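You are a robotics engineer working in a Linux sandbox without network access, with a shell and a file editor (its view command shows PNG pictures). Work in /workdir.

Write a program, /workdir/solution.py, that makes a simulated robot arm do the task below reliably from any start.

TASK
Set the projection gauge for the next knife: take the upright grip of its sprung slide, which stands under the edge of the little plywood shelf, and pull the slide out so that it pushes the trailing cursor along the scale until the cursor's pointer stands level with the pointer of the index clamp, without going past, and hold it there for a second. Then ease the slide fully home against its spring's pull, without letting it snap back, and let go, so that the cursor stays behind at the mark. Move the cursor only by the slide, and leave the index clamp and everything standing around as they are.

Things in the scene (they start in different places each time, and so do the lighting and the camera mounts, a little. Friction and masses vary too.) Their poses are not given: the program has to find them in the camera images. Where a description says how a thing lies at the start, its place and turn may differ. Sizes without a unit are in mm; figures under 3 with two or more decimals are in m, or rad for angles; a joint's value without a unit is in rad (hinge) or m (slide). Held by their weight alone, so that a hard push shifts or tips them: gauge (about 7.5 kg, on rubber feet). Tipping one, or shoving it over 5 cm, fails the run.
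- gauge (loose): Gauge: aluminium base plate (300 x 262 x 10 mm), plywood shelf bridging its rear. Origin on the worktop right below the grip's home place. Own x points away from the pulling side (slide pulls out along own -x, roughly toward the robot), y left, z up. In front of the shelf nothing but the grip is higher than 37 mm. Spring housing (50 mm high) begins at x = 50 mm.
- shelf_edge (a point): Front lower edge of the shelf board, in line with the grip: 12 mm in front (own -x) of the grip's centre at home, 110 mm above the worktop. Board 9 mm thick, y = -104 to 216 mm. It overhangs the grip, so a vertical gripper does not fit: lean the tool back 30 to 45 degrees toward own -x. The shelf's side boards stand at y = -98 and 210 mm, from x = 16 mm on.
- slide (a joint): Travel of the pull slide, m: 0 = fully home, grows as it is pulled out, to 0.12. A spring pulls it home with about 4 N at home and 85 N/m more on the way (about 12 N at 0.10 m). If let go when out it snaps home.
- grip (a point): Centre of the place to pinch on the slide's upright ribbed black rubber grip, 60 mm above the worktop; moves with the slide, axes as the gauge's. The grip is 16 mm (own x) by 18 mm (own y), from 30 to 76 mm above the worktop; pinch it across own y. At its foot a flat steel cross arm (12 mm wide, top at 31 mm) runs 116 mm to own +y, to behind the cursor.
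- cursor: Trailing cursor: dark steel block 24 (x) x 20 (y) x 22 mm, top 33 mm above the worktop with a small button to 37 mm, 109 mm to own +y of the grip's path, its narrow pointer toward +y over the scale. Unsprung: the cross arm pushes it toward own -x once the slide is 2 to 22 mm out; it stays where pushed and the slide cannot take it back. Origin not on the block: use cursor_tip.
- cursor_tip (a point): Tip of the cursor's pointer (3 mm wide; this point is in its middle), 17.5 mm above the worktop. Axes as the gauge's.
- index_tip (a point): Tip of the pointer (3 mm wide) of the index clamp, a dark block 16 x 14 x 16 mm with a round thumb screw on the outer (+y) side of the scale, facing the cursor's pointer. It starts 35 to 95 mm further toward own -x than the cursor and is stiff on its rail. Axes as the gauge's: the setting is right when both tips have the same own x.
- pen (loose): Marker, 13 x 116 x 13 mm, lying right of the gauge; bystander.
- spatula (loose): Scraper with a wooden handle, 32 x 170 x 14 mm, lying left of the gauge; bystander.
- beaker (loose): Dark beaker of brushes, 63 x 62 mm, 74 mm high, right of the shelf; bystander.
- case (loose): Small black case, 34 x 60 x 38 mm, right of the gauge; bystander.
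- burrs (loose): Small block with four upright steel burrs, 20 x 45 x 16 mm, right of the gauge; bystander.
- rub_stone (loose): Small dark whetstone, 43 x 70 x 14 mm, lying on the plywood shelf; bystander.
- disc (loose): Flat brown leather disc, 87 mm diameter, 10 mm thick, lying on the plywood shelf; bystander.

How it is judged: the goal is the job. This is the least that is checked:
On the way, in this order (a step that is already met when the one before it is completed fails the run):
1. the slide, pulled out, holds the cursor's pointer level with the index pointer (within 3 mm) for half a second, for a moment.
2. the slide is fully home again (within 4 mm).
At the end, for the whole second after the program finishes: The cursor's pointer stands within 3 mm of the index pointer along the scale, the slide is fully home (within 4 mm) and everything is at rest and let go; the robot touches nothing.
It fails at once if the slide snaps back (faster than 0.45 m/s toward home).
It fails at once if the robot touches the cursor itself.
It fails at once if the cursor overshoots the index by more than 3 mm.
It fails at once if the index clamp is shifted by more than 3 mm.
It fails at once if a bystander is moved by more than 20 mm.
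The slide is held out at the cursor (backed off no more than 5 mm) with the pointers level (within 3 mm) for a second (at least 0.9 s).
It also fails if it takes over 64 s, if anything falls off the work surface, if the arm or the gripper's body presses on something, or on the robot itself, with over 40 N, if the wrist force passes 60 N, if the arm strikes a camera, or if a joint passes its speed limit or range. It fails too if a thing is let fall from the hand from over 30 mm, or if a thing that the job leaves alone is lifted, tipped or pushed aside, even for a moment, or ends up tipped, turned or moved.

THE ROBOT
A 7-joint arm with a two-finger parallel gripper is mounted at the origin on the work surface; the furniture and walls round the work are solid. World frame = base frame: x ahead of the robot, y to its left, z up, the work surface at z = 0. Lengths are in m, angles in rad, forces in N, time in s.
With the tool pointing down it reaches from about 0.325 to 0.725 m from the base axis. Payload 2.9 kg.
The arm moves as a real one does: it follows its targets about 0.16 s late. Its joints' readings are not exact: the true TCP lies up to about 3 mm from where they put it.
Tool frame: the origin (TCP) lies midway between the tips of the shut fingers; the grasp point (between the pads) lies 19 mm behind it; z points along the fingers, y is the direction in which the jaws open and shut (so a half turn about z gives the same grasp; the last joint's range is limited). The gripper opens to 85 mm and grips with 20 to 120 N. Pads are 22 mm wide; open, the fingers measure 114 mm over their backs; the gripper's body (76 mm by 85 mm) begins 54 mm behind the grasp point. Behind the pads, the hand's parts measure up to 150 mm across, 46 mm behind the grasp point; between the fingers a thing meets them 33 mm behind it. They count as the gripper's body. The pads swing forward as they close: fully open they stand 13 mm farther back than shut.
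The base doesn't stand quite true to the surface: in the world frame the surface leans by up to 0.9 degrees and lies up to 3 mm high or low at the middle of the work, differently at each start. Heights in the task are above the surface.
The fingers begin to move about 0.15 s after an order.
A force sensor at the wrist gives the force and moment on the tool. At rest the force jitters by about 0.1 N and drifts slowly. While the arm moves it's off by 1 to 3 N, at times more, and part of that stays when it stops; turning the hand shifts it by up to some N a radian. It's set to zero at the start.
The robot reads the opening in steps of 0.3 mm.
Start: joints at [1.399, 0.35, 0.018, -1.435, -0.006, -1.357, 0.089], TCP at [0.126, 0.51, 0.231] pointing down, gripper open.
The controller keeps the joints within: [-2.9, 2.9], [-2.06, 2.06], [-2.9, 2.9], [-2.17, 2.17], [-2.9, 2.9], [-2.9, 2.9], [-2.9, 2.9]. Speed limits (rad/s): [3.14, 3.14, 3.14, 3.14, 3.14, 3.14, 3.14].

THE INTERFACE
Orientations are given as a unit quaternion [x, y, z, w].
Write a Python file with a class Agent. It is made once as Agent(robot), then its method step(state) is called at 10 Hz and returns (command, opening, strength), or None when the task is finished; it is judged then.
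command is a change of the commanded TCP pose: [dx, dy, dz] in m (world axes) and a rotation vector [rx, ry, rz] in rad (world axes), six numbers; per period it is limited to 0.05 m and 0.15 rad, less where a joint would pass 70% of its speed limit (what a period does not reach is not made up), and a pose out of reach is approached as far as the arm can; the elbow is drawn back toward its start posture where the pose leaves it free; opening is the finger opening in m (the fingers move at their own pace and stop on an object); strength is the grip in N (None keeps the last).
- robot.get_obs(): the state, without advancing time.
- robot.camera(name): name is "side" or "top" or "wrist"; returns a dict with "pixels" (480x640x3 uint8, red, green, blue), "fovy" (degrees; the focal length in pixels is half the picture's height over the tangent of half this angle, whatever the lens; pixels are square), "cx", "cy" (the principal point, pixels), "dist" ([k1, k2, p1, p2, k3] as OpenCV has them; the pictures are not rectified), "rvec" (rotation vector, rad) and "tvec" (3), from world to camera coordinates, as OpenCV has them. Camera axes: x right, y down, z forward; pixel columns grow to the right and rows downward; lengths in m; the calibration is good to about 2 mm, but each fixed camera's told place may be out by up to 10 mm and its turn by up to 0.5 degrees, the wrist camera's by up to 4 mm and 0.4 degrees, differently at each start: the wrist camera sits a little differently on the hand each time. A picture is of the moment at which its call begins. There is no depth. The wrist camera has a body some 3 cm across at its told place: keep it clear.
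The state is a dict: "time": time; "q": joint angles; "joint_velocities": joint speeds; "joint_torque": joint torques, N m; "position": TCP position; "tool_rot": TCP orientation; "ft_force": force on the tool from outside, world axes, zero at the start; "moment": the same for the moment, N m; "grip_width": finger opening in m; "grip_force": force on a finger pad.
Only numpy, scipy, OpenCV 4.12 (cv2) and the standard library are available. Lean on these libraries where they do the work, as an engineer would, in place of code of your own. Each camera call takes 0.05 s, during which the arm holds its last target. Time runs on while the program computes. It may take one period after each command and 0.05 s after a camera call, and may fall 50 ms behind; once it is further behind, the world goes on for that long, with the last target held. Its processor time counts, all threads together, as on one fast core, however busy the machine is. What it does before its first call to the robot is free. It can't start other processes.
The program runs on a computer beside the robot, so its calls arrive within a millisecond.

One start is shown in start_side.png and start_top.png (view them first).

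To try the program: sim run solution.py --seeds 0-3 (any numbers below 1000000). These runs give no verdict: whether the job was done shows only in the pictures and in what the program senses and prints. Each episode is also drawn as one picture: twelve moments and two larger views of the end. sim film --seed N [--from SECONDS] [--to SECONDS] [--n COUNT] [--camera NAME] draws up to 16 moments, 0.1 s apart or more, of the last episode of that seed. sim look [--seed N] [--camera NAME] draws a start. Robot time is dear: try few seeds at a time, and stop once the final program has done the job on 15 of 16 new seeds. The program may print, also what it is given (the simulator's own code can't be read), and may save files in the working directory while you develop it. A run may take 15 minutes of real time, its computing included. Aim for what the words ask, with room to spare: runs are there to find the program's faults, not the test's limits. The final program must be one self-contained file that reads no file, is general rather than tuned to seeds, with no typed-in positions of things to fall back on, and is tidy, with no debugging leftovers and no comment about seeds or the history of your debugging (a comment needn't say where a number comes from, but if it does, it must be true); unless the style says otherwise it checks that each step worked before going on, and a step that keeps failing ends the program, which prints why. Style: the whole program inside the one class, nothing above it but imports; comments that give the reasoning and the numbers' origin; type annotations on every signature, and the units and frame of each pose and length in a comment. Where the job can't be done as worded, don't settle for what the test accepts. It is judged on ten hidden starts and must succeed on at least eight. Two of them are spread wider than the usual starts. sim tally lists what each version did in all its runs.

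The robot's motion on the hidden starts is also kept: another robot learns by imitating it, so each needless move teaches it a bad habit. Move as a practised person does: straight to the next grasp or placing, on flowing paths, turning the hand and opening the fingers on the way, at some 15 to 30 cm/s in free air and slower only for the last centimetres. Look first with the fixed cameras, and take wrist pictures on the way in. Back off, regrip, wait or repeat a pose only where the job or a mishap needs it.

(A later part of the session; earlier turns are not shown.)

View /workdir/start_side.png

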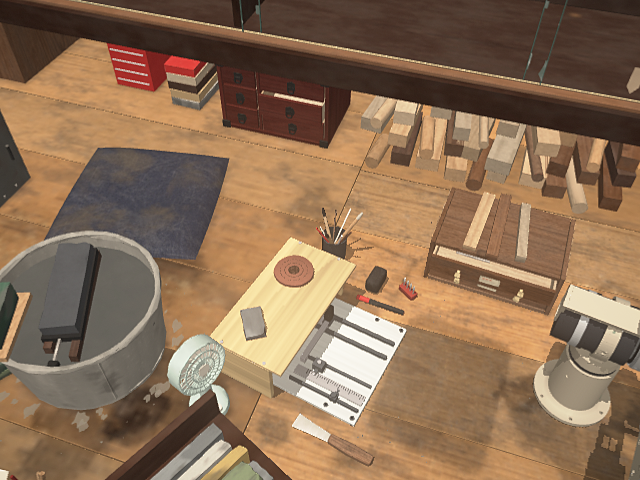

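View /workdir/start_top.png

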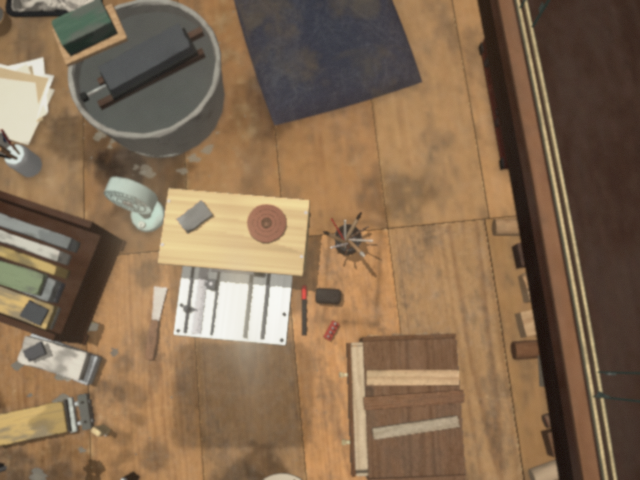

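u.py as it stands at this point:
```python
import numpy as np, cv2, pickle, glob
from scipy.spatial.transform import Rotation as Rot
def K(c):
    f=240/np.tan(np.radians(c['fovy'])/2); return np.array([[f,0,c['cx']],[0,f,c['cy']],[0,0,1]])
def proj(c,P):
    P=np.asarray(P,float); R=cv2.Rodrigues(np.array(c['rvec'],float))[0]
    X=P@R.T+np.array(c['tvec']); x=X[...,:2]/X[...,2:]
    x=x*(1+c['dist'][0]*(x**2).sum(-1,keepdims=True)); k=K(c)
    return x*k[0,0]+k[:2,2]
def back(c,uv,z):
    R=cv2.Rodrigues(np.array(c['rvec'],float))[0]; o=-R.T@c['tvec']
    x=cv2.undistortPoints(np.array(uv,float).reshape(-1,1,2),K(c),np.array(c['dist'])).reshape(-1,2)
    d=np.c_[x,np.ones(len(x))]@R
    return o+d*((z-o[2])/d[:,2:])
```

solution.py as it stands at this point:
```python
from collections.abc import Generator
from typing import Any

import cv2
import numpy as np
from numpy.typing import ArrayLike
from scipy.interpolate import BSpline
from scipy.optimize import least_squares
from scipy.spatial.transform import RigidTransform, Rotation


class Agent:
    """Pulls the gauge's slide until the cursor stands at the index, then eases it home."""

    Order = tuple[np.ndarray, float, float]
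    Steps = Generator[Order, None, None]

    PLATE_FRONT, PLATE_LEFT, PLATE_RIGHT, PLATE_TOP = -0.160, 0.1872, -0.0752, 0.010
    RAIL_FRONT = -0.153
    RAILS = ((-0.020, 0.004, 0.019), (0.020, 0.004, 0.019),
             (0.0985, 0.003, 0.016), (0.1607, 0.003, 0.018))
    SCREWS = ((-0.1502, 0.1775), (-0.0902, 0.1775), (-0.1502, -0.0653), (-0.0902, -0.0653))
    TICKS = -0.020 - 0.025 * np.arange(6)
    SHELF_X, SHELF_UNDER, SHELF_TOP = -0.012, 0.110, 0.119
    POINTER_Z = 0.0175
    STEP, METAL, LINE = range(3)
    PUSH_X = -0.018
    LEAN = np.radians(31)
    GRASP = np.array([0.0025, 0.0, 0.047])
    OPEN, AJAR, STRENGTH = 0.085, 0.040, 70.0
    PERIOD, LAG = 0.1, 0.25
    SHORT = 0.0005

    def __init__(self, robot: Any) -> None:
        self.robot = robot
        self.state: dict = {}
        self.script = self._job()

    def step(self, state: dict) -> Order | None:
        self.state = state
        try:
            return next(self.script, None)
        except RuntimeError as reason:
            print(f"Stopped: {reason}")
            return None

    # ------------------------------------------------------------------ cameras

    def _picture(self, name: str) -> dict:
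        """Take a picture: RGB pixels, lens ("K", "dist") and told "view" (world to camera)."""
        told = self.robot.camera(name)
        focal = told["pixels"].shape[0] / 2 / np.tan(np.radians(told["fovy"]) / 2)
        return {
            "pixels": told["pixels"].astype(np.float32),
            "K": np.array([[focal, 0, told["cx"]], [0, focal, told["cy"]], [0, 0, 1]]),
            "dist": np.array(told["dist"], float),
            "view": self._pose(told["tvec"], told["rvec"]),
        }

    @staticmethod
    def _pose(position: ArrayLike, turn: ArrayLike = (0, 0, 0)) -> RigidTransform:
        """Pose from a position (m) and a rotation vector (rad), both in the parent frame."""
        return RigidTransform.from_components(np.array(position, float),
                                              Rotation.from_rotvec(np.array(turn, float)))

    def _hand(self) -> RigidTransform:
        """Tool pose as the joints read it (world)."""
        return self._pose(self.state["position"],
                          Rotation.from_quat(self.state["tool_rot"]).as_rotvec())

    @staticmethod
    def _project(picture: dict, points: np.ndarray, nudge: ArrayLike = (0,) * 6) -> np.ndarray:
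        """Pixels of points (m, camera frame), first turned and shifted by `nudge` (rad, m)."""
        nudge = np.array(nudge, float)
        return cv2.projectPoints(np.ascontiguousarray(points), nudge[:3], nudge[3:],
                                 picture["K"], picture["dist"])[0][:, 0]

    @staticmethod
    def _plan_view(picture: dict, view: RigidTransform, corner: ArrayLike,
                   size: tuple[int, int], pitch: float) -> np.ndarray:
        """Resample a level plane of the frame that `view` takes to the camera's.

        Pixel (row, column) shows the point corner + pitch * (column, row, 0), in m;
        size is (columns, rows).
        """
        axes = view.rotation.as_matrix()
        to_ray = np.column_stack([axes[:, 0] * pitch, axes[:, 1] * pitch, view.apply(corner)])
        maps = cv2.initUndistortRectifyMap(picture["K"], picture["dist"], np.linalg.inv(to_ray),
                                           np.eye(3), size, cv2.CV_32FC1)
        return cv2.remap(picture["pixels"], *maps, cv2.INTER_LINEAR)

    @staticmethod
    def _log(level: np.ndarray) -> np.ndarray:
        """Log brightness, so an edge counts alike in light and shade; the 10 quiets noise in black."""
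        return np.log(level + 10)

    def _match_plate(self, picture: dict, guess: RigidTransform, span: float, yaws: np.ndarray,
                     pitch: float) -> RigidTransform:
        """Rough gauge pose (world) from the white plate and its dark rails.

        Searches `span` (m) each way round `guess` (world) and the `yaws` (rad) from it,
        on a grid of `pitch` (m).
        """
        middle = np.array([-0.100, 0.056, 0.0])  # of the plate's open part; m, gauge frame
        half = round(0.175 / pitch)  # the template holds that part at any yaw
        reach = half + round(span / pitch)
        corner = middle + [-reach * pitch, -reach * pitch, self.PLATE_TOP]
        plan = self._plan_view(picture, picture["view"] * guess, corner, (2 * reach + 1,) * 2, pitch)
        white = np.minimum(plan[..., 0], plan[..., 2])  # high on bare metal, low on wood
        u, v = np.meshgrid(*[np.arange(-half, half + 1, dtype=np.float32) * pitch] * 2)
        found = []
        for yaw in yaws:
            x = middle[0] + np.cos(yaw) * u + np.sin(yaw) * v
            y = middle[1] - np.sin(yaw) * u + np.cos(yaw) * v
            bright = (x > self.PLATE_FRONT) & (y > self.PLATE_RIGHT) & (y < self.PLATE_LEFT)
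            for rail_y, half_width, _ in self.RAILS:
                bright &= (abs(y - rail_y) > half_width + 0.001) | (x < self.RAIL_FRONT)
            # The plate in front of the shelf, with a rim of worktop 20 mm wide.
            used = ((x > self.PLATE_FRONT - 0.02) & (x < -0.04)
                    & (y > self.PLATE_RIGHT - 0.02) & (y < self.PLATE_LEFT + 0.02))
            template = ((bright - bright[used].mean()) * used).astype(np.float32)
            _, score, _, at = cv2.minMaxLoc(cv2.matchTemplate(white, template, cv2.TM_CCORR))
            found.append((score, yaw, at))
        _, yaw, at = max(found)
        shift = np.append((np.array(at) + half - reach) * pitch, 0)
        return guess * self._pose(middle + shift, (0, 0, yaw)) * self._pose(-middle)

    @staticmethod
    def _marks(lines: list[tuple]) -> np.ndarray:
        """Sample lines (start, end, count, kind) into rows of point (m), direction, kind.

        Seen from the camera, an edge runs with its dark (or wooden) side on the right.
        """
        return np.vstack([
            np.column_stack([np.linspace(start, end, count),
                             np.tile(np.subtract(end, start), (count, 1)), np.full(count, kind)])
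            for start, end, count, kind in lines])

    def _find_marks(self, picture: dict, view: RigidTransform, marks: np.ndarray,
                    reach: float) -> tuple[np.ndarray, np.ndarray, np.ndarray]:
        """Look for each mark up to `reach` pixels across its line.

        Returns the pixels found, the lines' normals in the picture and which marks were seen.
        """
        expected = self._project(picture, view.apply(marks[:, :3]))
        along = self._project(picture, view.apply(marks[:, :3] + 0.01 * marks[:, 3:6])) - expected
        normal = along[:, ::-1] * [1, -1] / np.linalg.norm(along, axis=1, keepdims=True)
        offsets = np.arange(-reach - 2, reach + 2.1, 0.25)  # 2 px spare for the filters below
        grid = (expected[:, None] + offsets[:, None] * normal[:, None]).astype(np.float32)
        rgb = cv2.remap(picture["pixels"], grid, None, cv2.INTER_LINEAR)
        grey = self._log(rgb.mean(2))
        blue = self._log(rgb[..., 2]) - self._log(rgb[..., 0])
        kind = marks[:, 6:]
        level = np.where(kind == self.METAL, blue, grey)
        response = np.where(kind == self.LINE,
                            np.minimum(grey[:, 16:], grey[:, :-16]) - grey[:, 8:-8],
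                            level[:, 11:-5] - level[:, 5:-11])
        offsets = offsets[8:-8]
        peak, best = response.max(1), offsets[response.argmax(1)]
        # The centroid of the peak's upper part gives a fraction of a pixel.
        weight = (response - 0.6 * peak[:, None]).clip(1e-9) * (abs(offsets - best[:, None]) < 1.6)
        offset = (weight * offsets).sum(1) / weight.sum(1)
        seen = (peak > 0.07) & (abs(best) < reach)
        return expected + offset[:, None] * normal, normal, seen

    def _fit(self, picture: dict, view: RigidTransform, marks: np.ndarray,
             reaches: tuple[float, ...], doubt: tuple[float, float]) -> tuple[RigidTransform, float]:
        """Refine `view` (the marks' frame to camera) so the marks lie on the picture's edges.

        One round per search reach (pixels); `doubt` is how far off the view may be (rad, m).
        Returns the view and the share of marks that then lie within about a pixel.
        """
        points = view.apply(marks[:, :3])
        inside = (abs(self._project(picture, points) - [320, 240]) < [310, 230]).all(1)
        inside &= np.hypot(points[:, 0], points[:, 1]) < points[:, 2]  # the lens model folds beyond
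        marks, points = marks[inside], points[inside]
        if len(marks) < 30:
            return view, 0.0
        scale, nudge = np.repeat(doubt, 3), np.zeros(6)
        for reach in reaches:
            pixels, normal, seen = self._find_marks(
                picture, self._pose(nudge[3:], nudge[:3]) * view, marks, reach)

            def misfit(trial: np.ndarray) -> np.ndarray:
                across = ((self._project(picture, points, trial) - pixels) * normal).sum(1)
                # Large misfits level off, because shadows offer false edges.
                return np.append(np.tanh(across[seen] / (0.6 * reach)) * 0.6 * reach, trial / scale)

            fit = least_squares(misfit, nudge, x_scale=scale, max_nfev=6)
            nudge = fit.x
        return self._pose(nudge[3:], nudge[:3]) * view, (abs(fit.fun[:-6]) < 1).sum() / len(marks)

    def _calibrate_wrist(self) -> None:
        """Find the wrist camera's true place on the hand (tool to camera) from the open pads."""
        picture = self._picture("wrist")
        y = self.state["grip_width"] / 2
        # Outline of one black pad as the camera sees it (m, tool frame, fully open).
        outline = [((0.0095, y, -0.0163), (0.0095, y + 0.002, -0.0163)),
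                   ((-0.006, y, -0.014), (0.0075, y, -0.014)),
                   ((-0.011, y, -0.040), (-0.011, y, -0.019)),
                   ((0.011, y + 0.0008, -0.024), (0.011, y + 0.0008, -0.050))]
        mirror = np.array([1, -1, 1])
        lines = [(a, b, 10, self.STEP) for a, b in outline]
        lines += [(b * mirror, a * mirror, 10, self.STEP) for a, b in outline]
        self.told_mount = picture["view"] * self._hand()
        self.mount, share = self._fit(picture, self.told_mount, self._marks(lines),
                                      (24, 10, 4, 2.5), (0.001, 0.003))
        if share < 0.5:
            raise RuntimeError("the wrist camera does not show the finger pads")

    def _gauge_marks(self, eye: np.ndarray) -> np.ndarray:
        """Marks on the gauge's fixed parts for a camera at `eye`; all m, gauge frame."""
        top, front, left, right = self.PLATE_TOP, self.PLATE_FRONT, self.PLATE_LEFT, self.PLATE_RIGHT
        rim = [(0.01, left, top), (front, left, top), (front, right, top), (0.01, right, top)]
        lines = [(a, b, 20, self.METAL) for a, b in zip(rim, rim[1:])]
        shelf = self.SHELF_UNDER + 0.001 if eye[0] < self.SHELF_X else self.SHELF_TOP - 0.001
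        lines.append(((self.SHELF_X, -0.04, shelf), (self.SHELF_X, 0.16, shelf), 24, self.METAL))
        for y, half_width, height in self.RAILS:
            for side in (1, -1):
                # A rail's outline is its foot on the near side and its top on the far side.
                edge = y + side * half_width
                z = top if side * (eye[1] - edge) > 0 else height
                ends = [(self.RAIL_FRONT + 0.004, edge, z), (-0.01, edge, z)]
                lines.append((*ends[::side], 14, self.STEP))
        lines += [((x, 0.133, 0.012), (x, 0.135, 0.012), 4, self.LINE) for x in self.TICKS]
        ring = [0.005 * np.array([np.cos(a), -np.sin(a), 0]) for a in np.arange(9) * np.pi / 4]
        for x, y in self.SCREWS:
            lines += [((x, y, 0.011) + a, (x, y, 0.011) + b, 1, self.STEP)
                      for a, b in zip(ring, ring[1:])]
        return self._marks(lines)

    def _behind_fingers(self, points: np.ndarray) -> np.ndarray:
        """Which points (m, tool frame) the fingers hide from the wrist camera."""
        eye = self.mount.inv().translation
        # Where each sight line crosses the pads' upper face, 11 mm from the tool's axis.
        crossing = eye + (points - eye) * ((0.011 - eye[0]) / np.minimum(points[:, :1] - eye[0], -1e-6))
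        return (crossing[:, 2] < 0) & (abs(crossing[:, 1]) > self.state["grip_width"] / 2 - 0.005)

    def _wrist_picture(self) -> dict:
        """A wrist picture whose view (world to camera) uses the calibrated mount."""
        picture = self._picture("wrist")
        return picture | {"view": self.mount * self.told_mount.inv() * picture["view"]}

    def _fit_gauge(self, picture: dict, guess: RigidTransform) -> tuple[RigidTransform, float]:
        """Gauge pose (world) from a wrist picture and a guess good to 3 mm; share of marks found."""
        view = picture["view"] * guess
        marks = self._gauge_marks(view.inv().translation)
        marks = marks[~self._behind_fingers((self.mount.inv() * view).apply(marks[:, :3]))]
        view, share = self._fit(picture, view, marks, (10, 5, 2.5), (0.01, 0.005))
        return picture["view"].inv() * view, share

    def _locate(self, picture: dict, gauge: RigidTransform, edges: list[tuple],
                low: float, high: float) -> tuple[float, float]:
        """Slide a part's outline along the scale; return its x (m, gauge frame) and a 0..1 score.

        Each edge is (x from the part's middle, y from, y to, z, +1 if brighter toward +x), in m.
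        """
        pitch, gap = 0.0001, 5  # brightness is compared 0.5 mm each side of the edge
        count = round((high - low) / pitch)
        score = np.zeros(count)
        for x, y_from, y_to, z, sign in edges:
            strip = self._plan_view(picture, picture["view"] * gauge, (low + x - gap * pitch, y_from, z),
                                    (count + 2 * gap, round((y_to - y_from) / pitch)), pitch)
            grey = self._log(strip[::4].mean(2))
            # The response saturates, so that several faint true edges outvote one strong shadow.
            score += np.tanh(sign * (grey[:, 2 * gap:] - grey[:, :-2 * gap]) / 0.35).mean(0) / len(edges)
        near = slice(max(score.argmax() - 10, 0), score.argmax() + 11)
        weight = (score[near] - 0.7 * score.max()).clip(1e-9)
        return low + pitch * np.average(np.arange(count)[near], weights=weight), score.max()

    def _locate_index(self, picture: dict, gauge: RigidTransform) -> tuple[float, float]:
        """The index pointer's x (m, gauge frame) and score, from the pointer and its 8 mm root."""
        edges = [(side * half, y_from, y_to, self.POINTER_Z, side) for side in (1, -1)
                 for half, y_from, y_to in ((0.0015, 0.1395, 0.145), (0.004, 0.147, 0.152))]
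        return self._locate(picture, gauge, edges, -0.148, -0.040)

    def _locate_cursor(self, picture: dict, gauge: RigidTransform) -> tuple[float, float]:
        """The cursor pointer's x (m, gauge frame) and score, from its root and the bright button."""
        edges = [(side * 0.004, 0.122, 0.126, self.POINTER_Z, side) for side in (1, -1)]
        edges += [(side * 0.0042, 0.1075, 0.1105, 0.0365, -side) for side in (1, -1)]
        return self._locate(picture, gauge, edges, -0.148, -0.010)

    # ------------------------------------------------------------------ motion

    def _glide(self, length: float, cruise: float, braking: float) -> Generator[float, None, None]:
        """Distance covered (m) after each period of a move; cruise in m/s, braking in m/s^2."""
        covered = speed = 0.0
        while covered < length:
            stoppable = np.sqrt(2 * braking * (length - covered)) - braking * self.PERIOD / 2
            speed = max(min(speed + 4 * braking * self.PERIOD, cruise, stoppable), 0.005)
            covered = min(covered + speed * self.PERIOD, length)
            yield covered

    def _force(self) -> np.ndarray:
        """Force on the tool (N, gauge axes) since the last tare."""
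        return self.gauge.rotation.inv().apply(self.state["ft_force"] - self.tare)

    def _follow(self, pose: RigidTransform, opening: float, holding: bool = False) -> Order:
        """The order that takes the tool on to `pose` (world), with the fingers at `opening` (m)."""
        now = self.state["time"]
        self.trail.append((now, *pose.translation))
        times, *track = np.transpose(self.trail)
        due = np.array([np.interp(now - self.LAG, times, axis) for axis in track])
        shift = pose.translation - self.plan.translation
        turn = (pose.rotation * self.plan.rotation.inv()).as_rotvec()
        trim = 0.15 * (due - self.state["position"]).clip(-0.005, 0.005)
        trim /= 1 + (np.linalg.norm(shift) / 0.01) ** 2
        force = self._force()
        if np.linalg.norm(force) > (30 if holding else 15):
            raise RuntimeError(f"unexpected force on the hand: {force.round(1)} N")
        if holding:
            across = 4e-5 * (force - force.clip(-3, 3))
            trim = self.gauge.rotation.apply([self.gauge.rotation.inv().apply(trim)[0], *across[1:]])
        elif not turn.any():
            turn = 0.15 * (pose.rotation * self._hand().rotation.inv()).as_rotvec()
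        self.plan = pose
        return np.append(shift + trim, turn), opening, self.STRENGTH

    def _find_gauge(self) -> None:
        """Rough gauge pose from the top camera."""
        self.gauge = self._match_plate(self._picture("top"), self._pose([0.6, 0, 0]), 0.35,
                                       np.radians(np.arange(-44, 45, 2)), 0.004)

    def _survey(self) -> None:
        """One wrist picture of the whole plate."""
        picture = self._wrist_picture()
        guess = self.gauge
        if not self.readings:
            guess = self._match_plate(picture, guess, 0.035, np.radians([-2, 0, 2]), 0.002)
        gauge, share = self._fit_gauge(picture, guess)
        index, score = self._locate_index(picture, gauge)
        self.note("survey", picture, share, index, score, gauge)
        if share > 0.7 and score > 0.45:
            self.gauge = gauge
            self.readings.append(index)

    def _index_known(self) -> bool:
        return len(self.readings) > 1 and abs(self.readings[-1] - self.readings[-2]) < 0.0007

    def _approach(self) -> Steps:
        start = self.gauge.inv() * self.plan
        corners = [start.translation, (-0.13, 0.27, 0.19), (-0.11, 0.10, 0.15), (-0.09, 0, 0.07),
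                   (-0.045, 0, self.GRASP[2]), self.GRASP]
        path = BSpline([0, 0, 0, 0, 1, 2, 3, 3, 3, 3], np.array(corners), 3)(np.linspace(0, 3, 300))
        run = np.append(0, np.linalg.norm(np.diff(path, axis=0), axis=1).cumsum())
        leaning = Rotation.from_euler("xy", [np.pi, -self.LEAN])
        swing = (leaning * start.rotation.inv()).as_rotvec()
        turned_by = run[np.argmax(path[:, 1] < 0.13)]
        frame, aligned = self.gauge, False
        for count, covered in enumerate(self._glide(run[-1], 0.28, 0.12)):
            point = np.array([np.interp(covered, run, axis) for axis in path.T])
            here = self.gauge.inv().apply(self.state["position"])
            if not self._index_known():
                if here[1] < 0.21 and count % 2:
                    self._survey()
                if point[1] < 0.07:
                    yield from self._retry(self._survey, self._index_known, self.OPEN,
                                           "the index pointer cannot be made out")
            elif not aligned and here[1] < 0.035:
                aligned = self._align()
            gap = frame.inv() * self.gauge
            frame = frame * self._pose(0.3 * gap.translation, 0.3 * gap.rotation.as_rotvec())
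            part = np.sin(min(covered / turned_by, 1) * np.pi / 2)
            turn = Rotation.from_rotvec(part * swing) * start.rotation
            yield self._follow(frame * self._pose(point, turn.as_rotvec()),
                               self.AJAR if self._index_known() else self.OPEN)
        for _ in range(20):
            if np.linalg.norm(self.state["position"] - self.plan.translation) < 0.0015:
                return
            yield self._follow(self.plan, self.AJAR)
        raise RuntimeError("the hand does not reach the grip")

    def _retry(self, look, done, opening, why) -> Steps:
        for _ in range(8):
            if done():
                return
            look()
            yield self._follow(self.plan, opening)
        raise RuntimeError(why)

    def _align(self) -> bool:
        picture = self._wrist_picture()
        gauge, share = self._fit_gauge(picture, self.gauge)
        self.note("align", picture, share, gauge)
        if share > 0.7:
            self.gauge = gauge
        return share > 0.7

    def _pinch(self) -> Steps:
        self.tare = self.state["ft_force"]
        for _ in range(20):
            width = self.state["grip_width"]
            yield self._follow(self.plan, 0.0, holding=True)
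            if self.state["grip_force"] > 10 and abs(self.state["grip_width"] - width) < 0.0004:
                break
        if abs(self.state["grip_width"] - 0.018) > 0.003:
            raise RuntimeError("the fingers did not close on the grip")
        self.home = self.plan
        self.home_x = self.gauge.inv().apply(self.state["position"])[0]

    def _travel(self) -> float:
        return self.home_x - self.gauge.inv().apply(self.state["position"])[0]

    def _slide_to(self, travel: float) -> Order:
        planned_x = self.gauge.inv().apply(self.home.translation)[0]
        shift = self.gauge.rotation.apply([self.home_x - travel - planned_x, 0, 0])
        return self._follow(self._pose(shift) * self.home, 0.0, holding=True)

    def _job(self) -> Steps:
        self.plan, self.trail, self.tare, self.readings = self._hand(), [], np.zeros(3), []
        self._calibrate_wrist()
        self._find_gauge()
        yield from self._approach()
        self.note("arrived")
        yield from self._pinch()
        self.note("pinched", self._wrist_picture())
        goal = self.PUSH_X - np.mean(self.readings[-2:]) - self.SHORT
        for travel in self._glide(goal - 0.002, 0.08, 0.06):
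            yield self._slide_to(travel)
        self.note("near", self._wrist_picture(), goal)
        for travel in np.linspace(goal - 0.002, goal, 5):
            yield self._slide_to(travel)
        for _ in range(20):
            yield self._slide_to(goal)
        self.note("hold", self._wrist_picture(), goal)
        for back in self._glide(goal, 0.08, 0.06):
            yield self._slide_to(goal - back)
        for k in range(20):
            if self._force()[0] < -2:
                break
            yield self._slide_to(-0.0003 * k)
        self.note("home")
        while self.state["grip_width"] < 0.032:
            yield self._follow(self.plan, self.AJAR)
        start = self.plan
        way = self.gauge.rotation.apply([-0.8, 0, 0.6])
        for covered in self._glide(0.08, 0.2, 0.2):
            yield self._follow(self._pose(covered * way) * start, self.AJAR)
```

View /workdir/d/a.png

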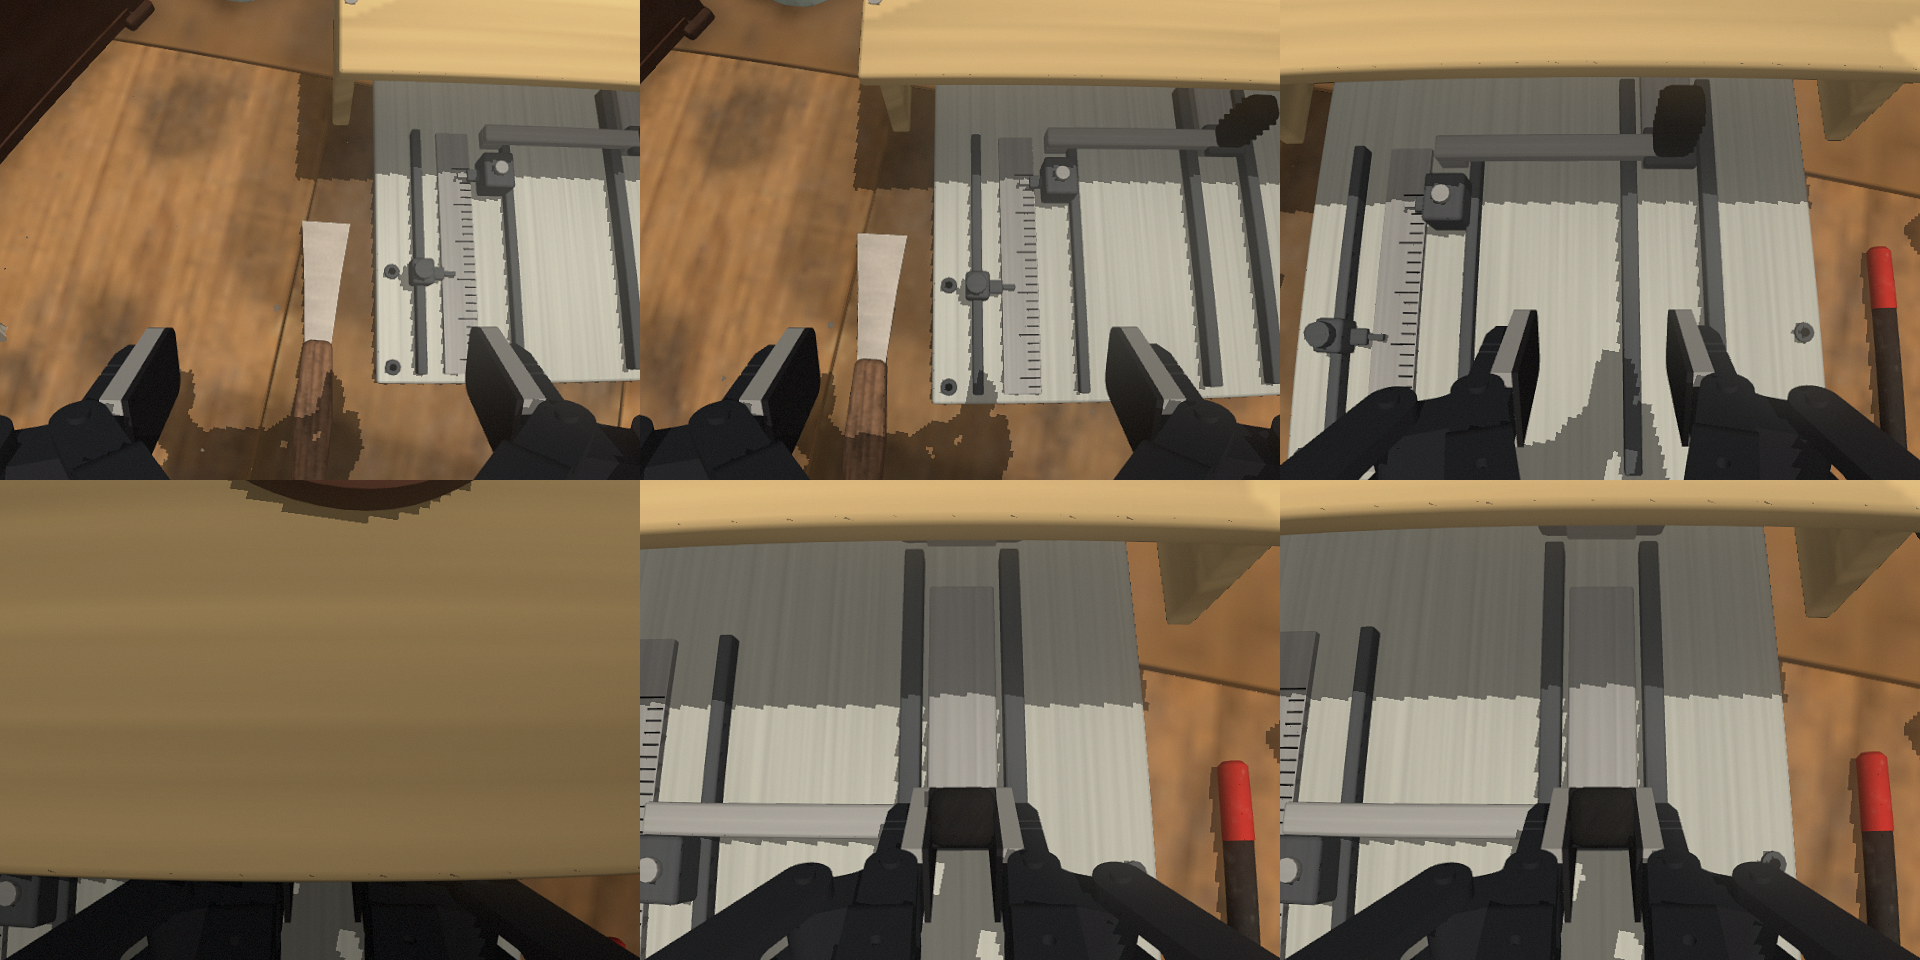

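```bash
cd /workdir; cat > idn.py <<'E'
from u import *
from scipy.optimize import least_squares
np.set_printoptions(suppress=True,linewidth=200)
L,N=pickle.load(open('d/r31960.pkl','rb'));L=L[:52]
t=np.array([l[0]['time'] for l in L]);p=np.array([l[0]['position'] for l in L]);c=p[0]+np.cumsum([l[3][0][:3] for l in L],0)
# order i is in force during the last 0.1 s before state i+1
def sim(d,tau):
    tt=np.arange(0,t[-1],.002);kt=np.ravel(np.c_[t[1:]-.1+1e-6,t[1:]]);kv=np.vstack([p[:1],c[:-1]]);kv=np.stack([kv[:-1],kv[1:]],1).reshape(-1,3)
    u=np.array([np.interp(tt-d,kt,k) for k in kv.T]).T
    from scipy.signal import lfilter
    a=np.exp(-.002/tau);y=lfilter([1-a],[1,-a],u-p[0],axis=0)+p[0]
    return np.array([np.interp(t,tt,k) for k in y.T]).T
r=least_squares(lambda x:((sim(x[0],x[1])+x[2:]-p)[3:]).ravel()*1e3,[.08,.08,0,0,0],diff_step=1e-2,x_scale=.01);print(r.x);print(np.c_[t,(p-sim(*r.x[:2]))*1e3,(p-sim(r.x[0]+r.x[1],1e-4))*1e3].round(1))
E
python3 idn.py
python3 - <<'E'
s=open('solution.py').read()
s=s.replace('''        view, share = self._fit(picture, view, marks, (10, 5, 2.5), (0.01, 0.005))
''','''        view, _ = self._fit(picture, view, marks[marks[:, 6] != self.TICK], (10, 5), (0.005, 0.005))
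        view, share = self._fit(picture, view, marks, (3, 2.5), (0.005, 0.005))
''')
s=s.replace("STEP, METAL, LINE = range(3)","STEP, METAL, LINE, TICK = range(4)").replace("kind == self.LINE,","kind >= self.LINE,")
s=s.replace("TICKS = -0.020 - 0.025 * np.arange(6)","TICKS = -0.020 - 0.005 * np.arange(27)")
s=s.replace('''4, self.LINE) for x in self.TICKS]
''','''3, self.LINE) for x in self.TICKS[::5]]
        lines += [((x, 0.126, 0.012), (x, 0.128, 0.012), 2, self.TICK) for x in self.TICKS]
''')
s=s.replace('''        return self._marks(lines)
''','''        marks = self._marks(lines)
        # Leave out what the shelf hides: sight lines that cross its top behind its edge.
        points = marks[:, :3]
        crossing = eye + (points - eye) * (self.SHELF_TOP - eye[2]) / (points[:, 2:] - eye[2])
        return marks[(crossing[:, 0] < self.SHELF_X) | (points[:, 2] > self.SHELF_UNDER)]
''').replace("[310, 230]","[316, 230]")
s=s.replace('''    # ------------------------------------------------------------------ motion''','''    def _locate_pushed(self, picture: dict, gauge: RigidTransform, near: float) -> tuple[float, float]:
        edges = [(side * 0.0117, 0.101, 0.107, 0.0325, side) for side in (1, -1)]
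        edges += [(side * 0.0039, 0.1065, 0.1085, 0.0365, -side) for side in (1, -1)]
        return self._locate(picture, gauge, edges, near - 0.008, near + 0.008)

    # ------------------------------------------------------------------ motion''')
open('solution.py','w').write(s)
E
cat > off2.py <<'E'
from u import *
import sys
from solution import *
A=Agent(None);T=RigidTransform.from_matrix
np.set_printoptions(suppress=True,linewidth=200)
for f in sys.argv[1:]:
  L,N=pickle.load(open(f'd/r{f}.pkl','rb'));print(f)
  for name,st,a,G,m in N:
    if not(a and isinstance(a[0],dict)) or name=='pinched':continue
    A.state=st;A.mount=T(m);p=dict(a[0],pixels=a[0]['pixels'].astype('f4'),view=T(a[0]['view']));G0=T(G)
    if name=='survey':G0=T(a[-1])
    G,sh=A._fit_gauge(p,G0);c=A._locate_cursor(p,G);x=G0.inv().apply(st['position'])[0]-.0205
    print(name,round(sh,2),((G0.inv()*G).translation*1e3).round(1),(G0.inv()*G).rotation.as_rotvec(degrees=True).round(2),'idx',np.round(A._locate_index(p,G),4),'cur',np.round(c,4),'pushed',np.round(A._locate_pushed(p,G,x if name in('near','hold') else c[0]),4),round(x,4))
E
python3 off2.py 31960
```

```text
[0.07102636 0.07308151 0.00322478 0.00275439 0.00385232]
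[[ 0.   0.   0.   0.   0.   0.   0. ]
 [ 0.2  0.   0.1  0.5  0.2 -0.1  0.5]
 [ 0.3  1.   1.9  2.1  1.7  1.2  2. ]
 [ 0.4  3.   1.8  2.5  3.7  1.   2.4]
 [ 0.5  4.5  1.7  2.8  5.3  0.9  2.7]
 [ 0.6  4.8  2.1  3.   5.6  1.2  2.9]
 [ 0.7  4.7  2.   3.3  5.5  1.1  3.2]
 [ 0.8  4.5  2.   3.6  5.1  1.3  3.5]
 [ 0.9  4.4  2.3  3.8  4.6  1.9  3.8]
 [ 1.   4.5  2.3  4.   4.7  2.1  3.9]
 [ 1.1  4.   2.5  4.   4.2  2.3  4. ]
 [ 1.2  3.5  3.   4.   3.7  2.8  4. ]
 [ 1.3  3.6  3.1  4.   3.7  2.9  4. ]
 [ 1.4  3.6  3.3  4.   3.8  3.   4. ]
 [ 1.5  3.7  3.4  4.   3.9  3.1  3.9]
 [ 1.6  3.8  3.5  4.   3.9  3.3  3.9]
 [ 1.7  3.9  3.6  3.9  4.   3.3  3.8]
 [ 1.8  4.2  3.2  3.8  4.2  2.9  3.7]
 [ 1.9  4.9  2.   4.5  4.9  1.6  4.4]
 [ 2.   6.2 -0.8  4.4  6.2 -1.1  4.2]
 [ 2.1  5.4 -0.4  3.7  5.4 -0.8  3.5]
 [ 2.2  3.3  1.8  2.8  3.1  1.5  2.6]
 [ 2.4  0.8  1.3  1.  -1.5  5.5  2.2]
 [ 2.4 -0.2  2.2  1.2  0.5  0.1  0.6]
 [ 2.6 -0.3 -0.9  2.2 -2.1  3.8  3.5]
 [ 2.7 -0.9  3.   2.7 -0.4  1.6  1.9]
 [ 2.8 -0.7  4.9  3.7 -0.6  4.7  3.3]
 [ 2.9  0.2  4.9  4.8  0.2  5.1  4.5]
 [ 3.   0.5  4.8  5.4  0.5  5.1  5.1]
 [ 3.1  0.7  4.4  5.8  0.8  4.7  5.6]
 [ 3.2  0.5  3.3  6.   0.7  3.7  5.9]
 [ 3.4 -0.5  0.3  5.7 -1.9  2.3  7.8]
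 [ 3.4 -0.1  1.4  5.9  0.8  1.4  5.3]
 [ 3.6 -0.6 -0.1  6.2 -0.2  0.4  6.4]
 [ 3.6 -0.6 -0.3  6.3 -0.5  0.1  6.6]
 [ 3.8  1.   0.6  6.   1.   0.9  6.4]
 [ 3.8  2.4  2.2  5.3  2.3  2.3  5.6]
 [ 4.   3.1  2.3  4.6  2.9  2.3  4.8]
 [ 4.   3.4  2.   4.2  3.2  2.   4.3]
 [ 4.2  3.8  2.4  3.9  3.6  2.4  4. ]
 [ 4.2  4.1  2.9  3.8  3.9  2.9  3.8]
 [ 4.4  4.3  3.9  3.7  4.1  3.8  3.7]
 [ 4.4  4.6  5.4  3.6  4.3  5.3  3.6]
 [ 4.6  4.9  6.7  3.6  4.6  6.7  3.6]
 [ 4.6  5.2  8.1  3.3  5.   8.   3.3]
 [ 4.8  5.7  7.8  2.8  5.6  7.8  2.9]
 [ 4.8  6.1  5.4  2.4  6.1  5.4  2.4]
 [ 5.   6.7  4.1  2.2  6.7  4.1  2.2]
 [ 5.   6.5  2.9  2.7  6.5  3.   2.7]
 [ 5.2  5.9  2.3  3.   5.9  2.3  3. ]
 [ 5.2  5.6  2.1  3.3  5.6  2.2  3.3]
 [ 5.4  5.4  2.5  3.6  5.4  2.5  3.6]]
31960
survey 0.77 [-0.1 -0.  -0.2] [ 0.19 -0.03 -0.01] idx [-0.0924  0.6088] cur [-0.027   0.5869] pushed [-0.0274  0.3277] -0.1531
survey 0.92 [-0.1  0.   0. ] [0.02 0.02 0.  ] idx [-0.0923  0.7421] cur [-0.0269  0.5467] pushed [-0.027   0.2179] -0.1437
align 0.94 [ 1.8 -0.5 -2.3] [-0.14  0.62 -0.12] idx [-0.0927  0.8972] cur [-0.027  0.522] pushed [-0.0268  0.5145] -0.1111
near 0.96 [0.1 0.2 0.3] [ 0.37 -0.21  0.16] idx [-0.1475  0.    ] cur [-0.0881  0.479 ] pushed [-0.088   0.9285] -0.0884
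hold 0.96 [0.1 0.1 0.4] [ 0.34 -0.24  0.14] idx [-0.1475  0.    ] cur [-0.0919  0.4818] pushed [-0.0918  0.9356] -0.0922
```

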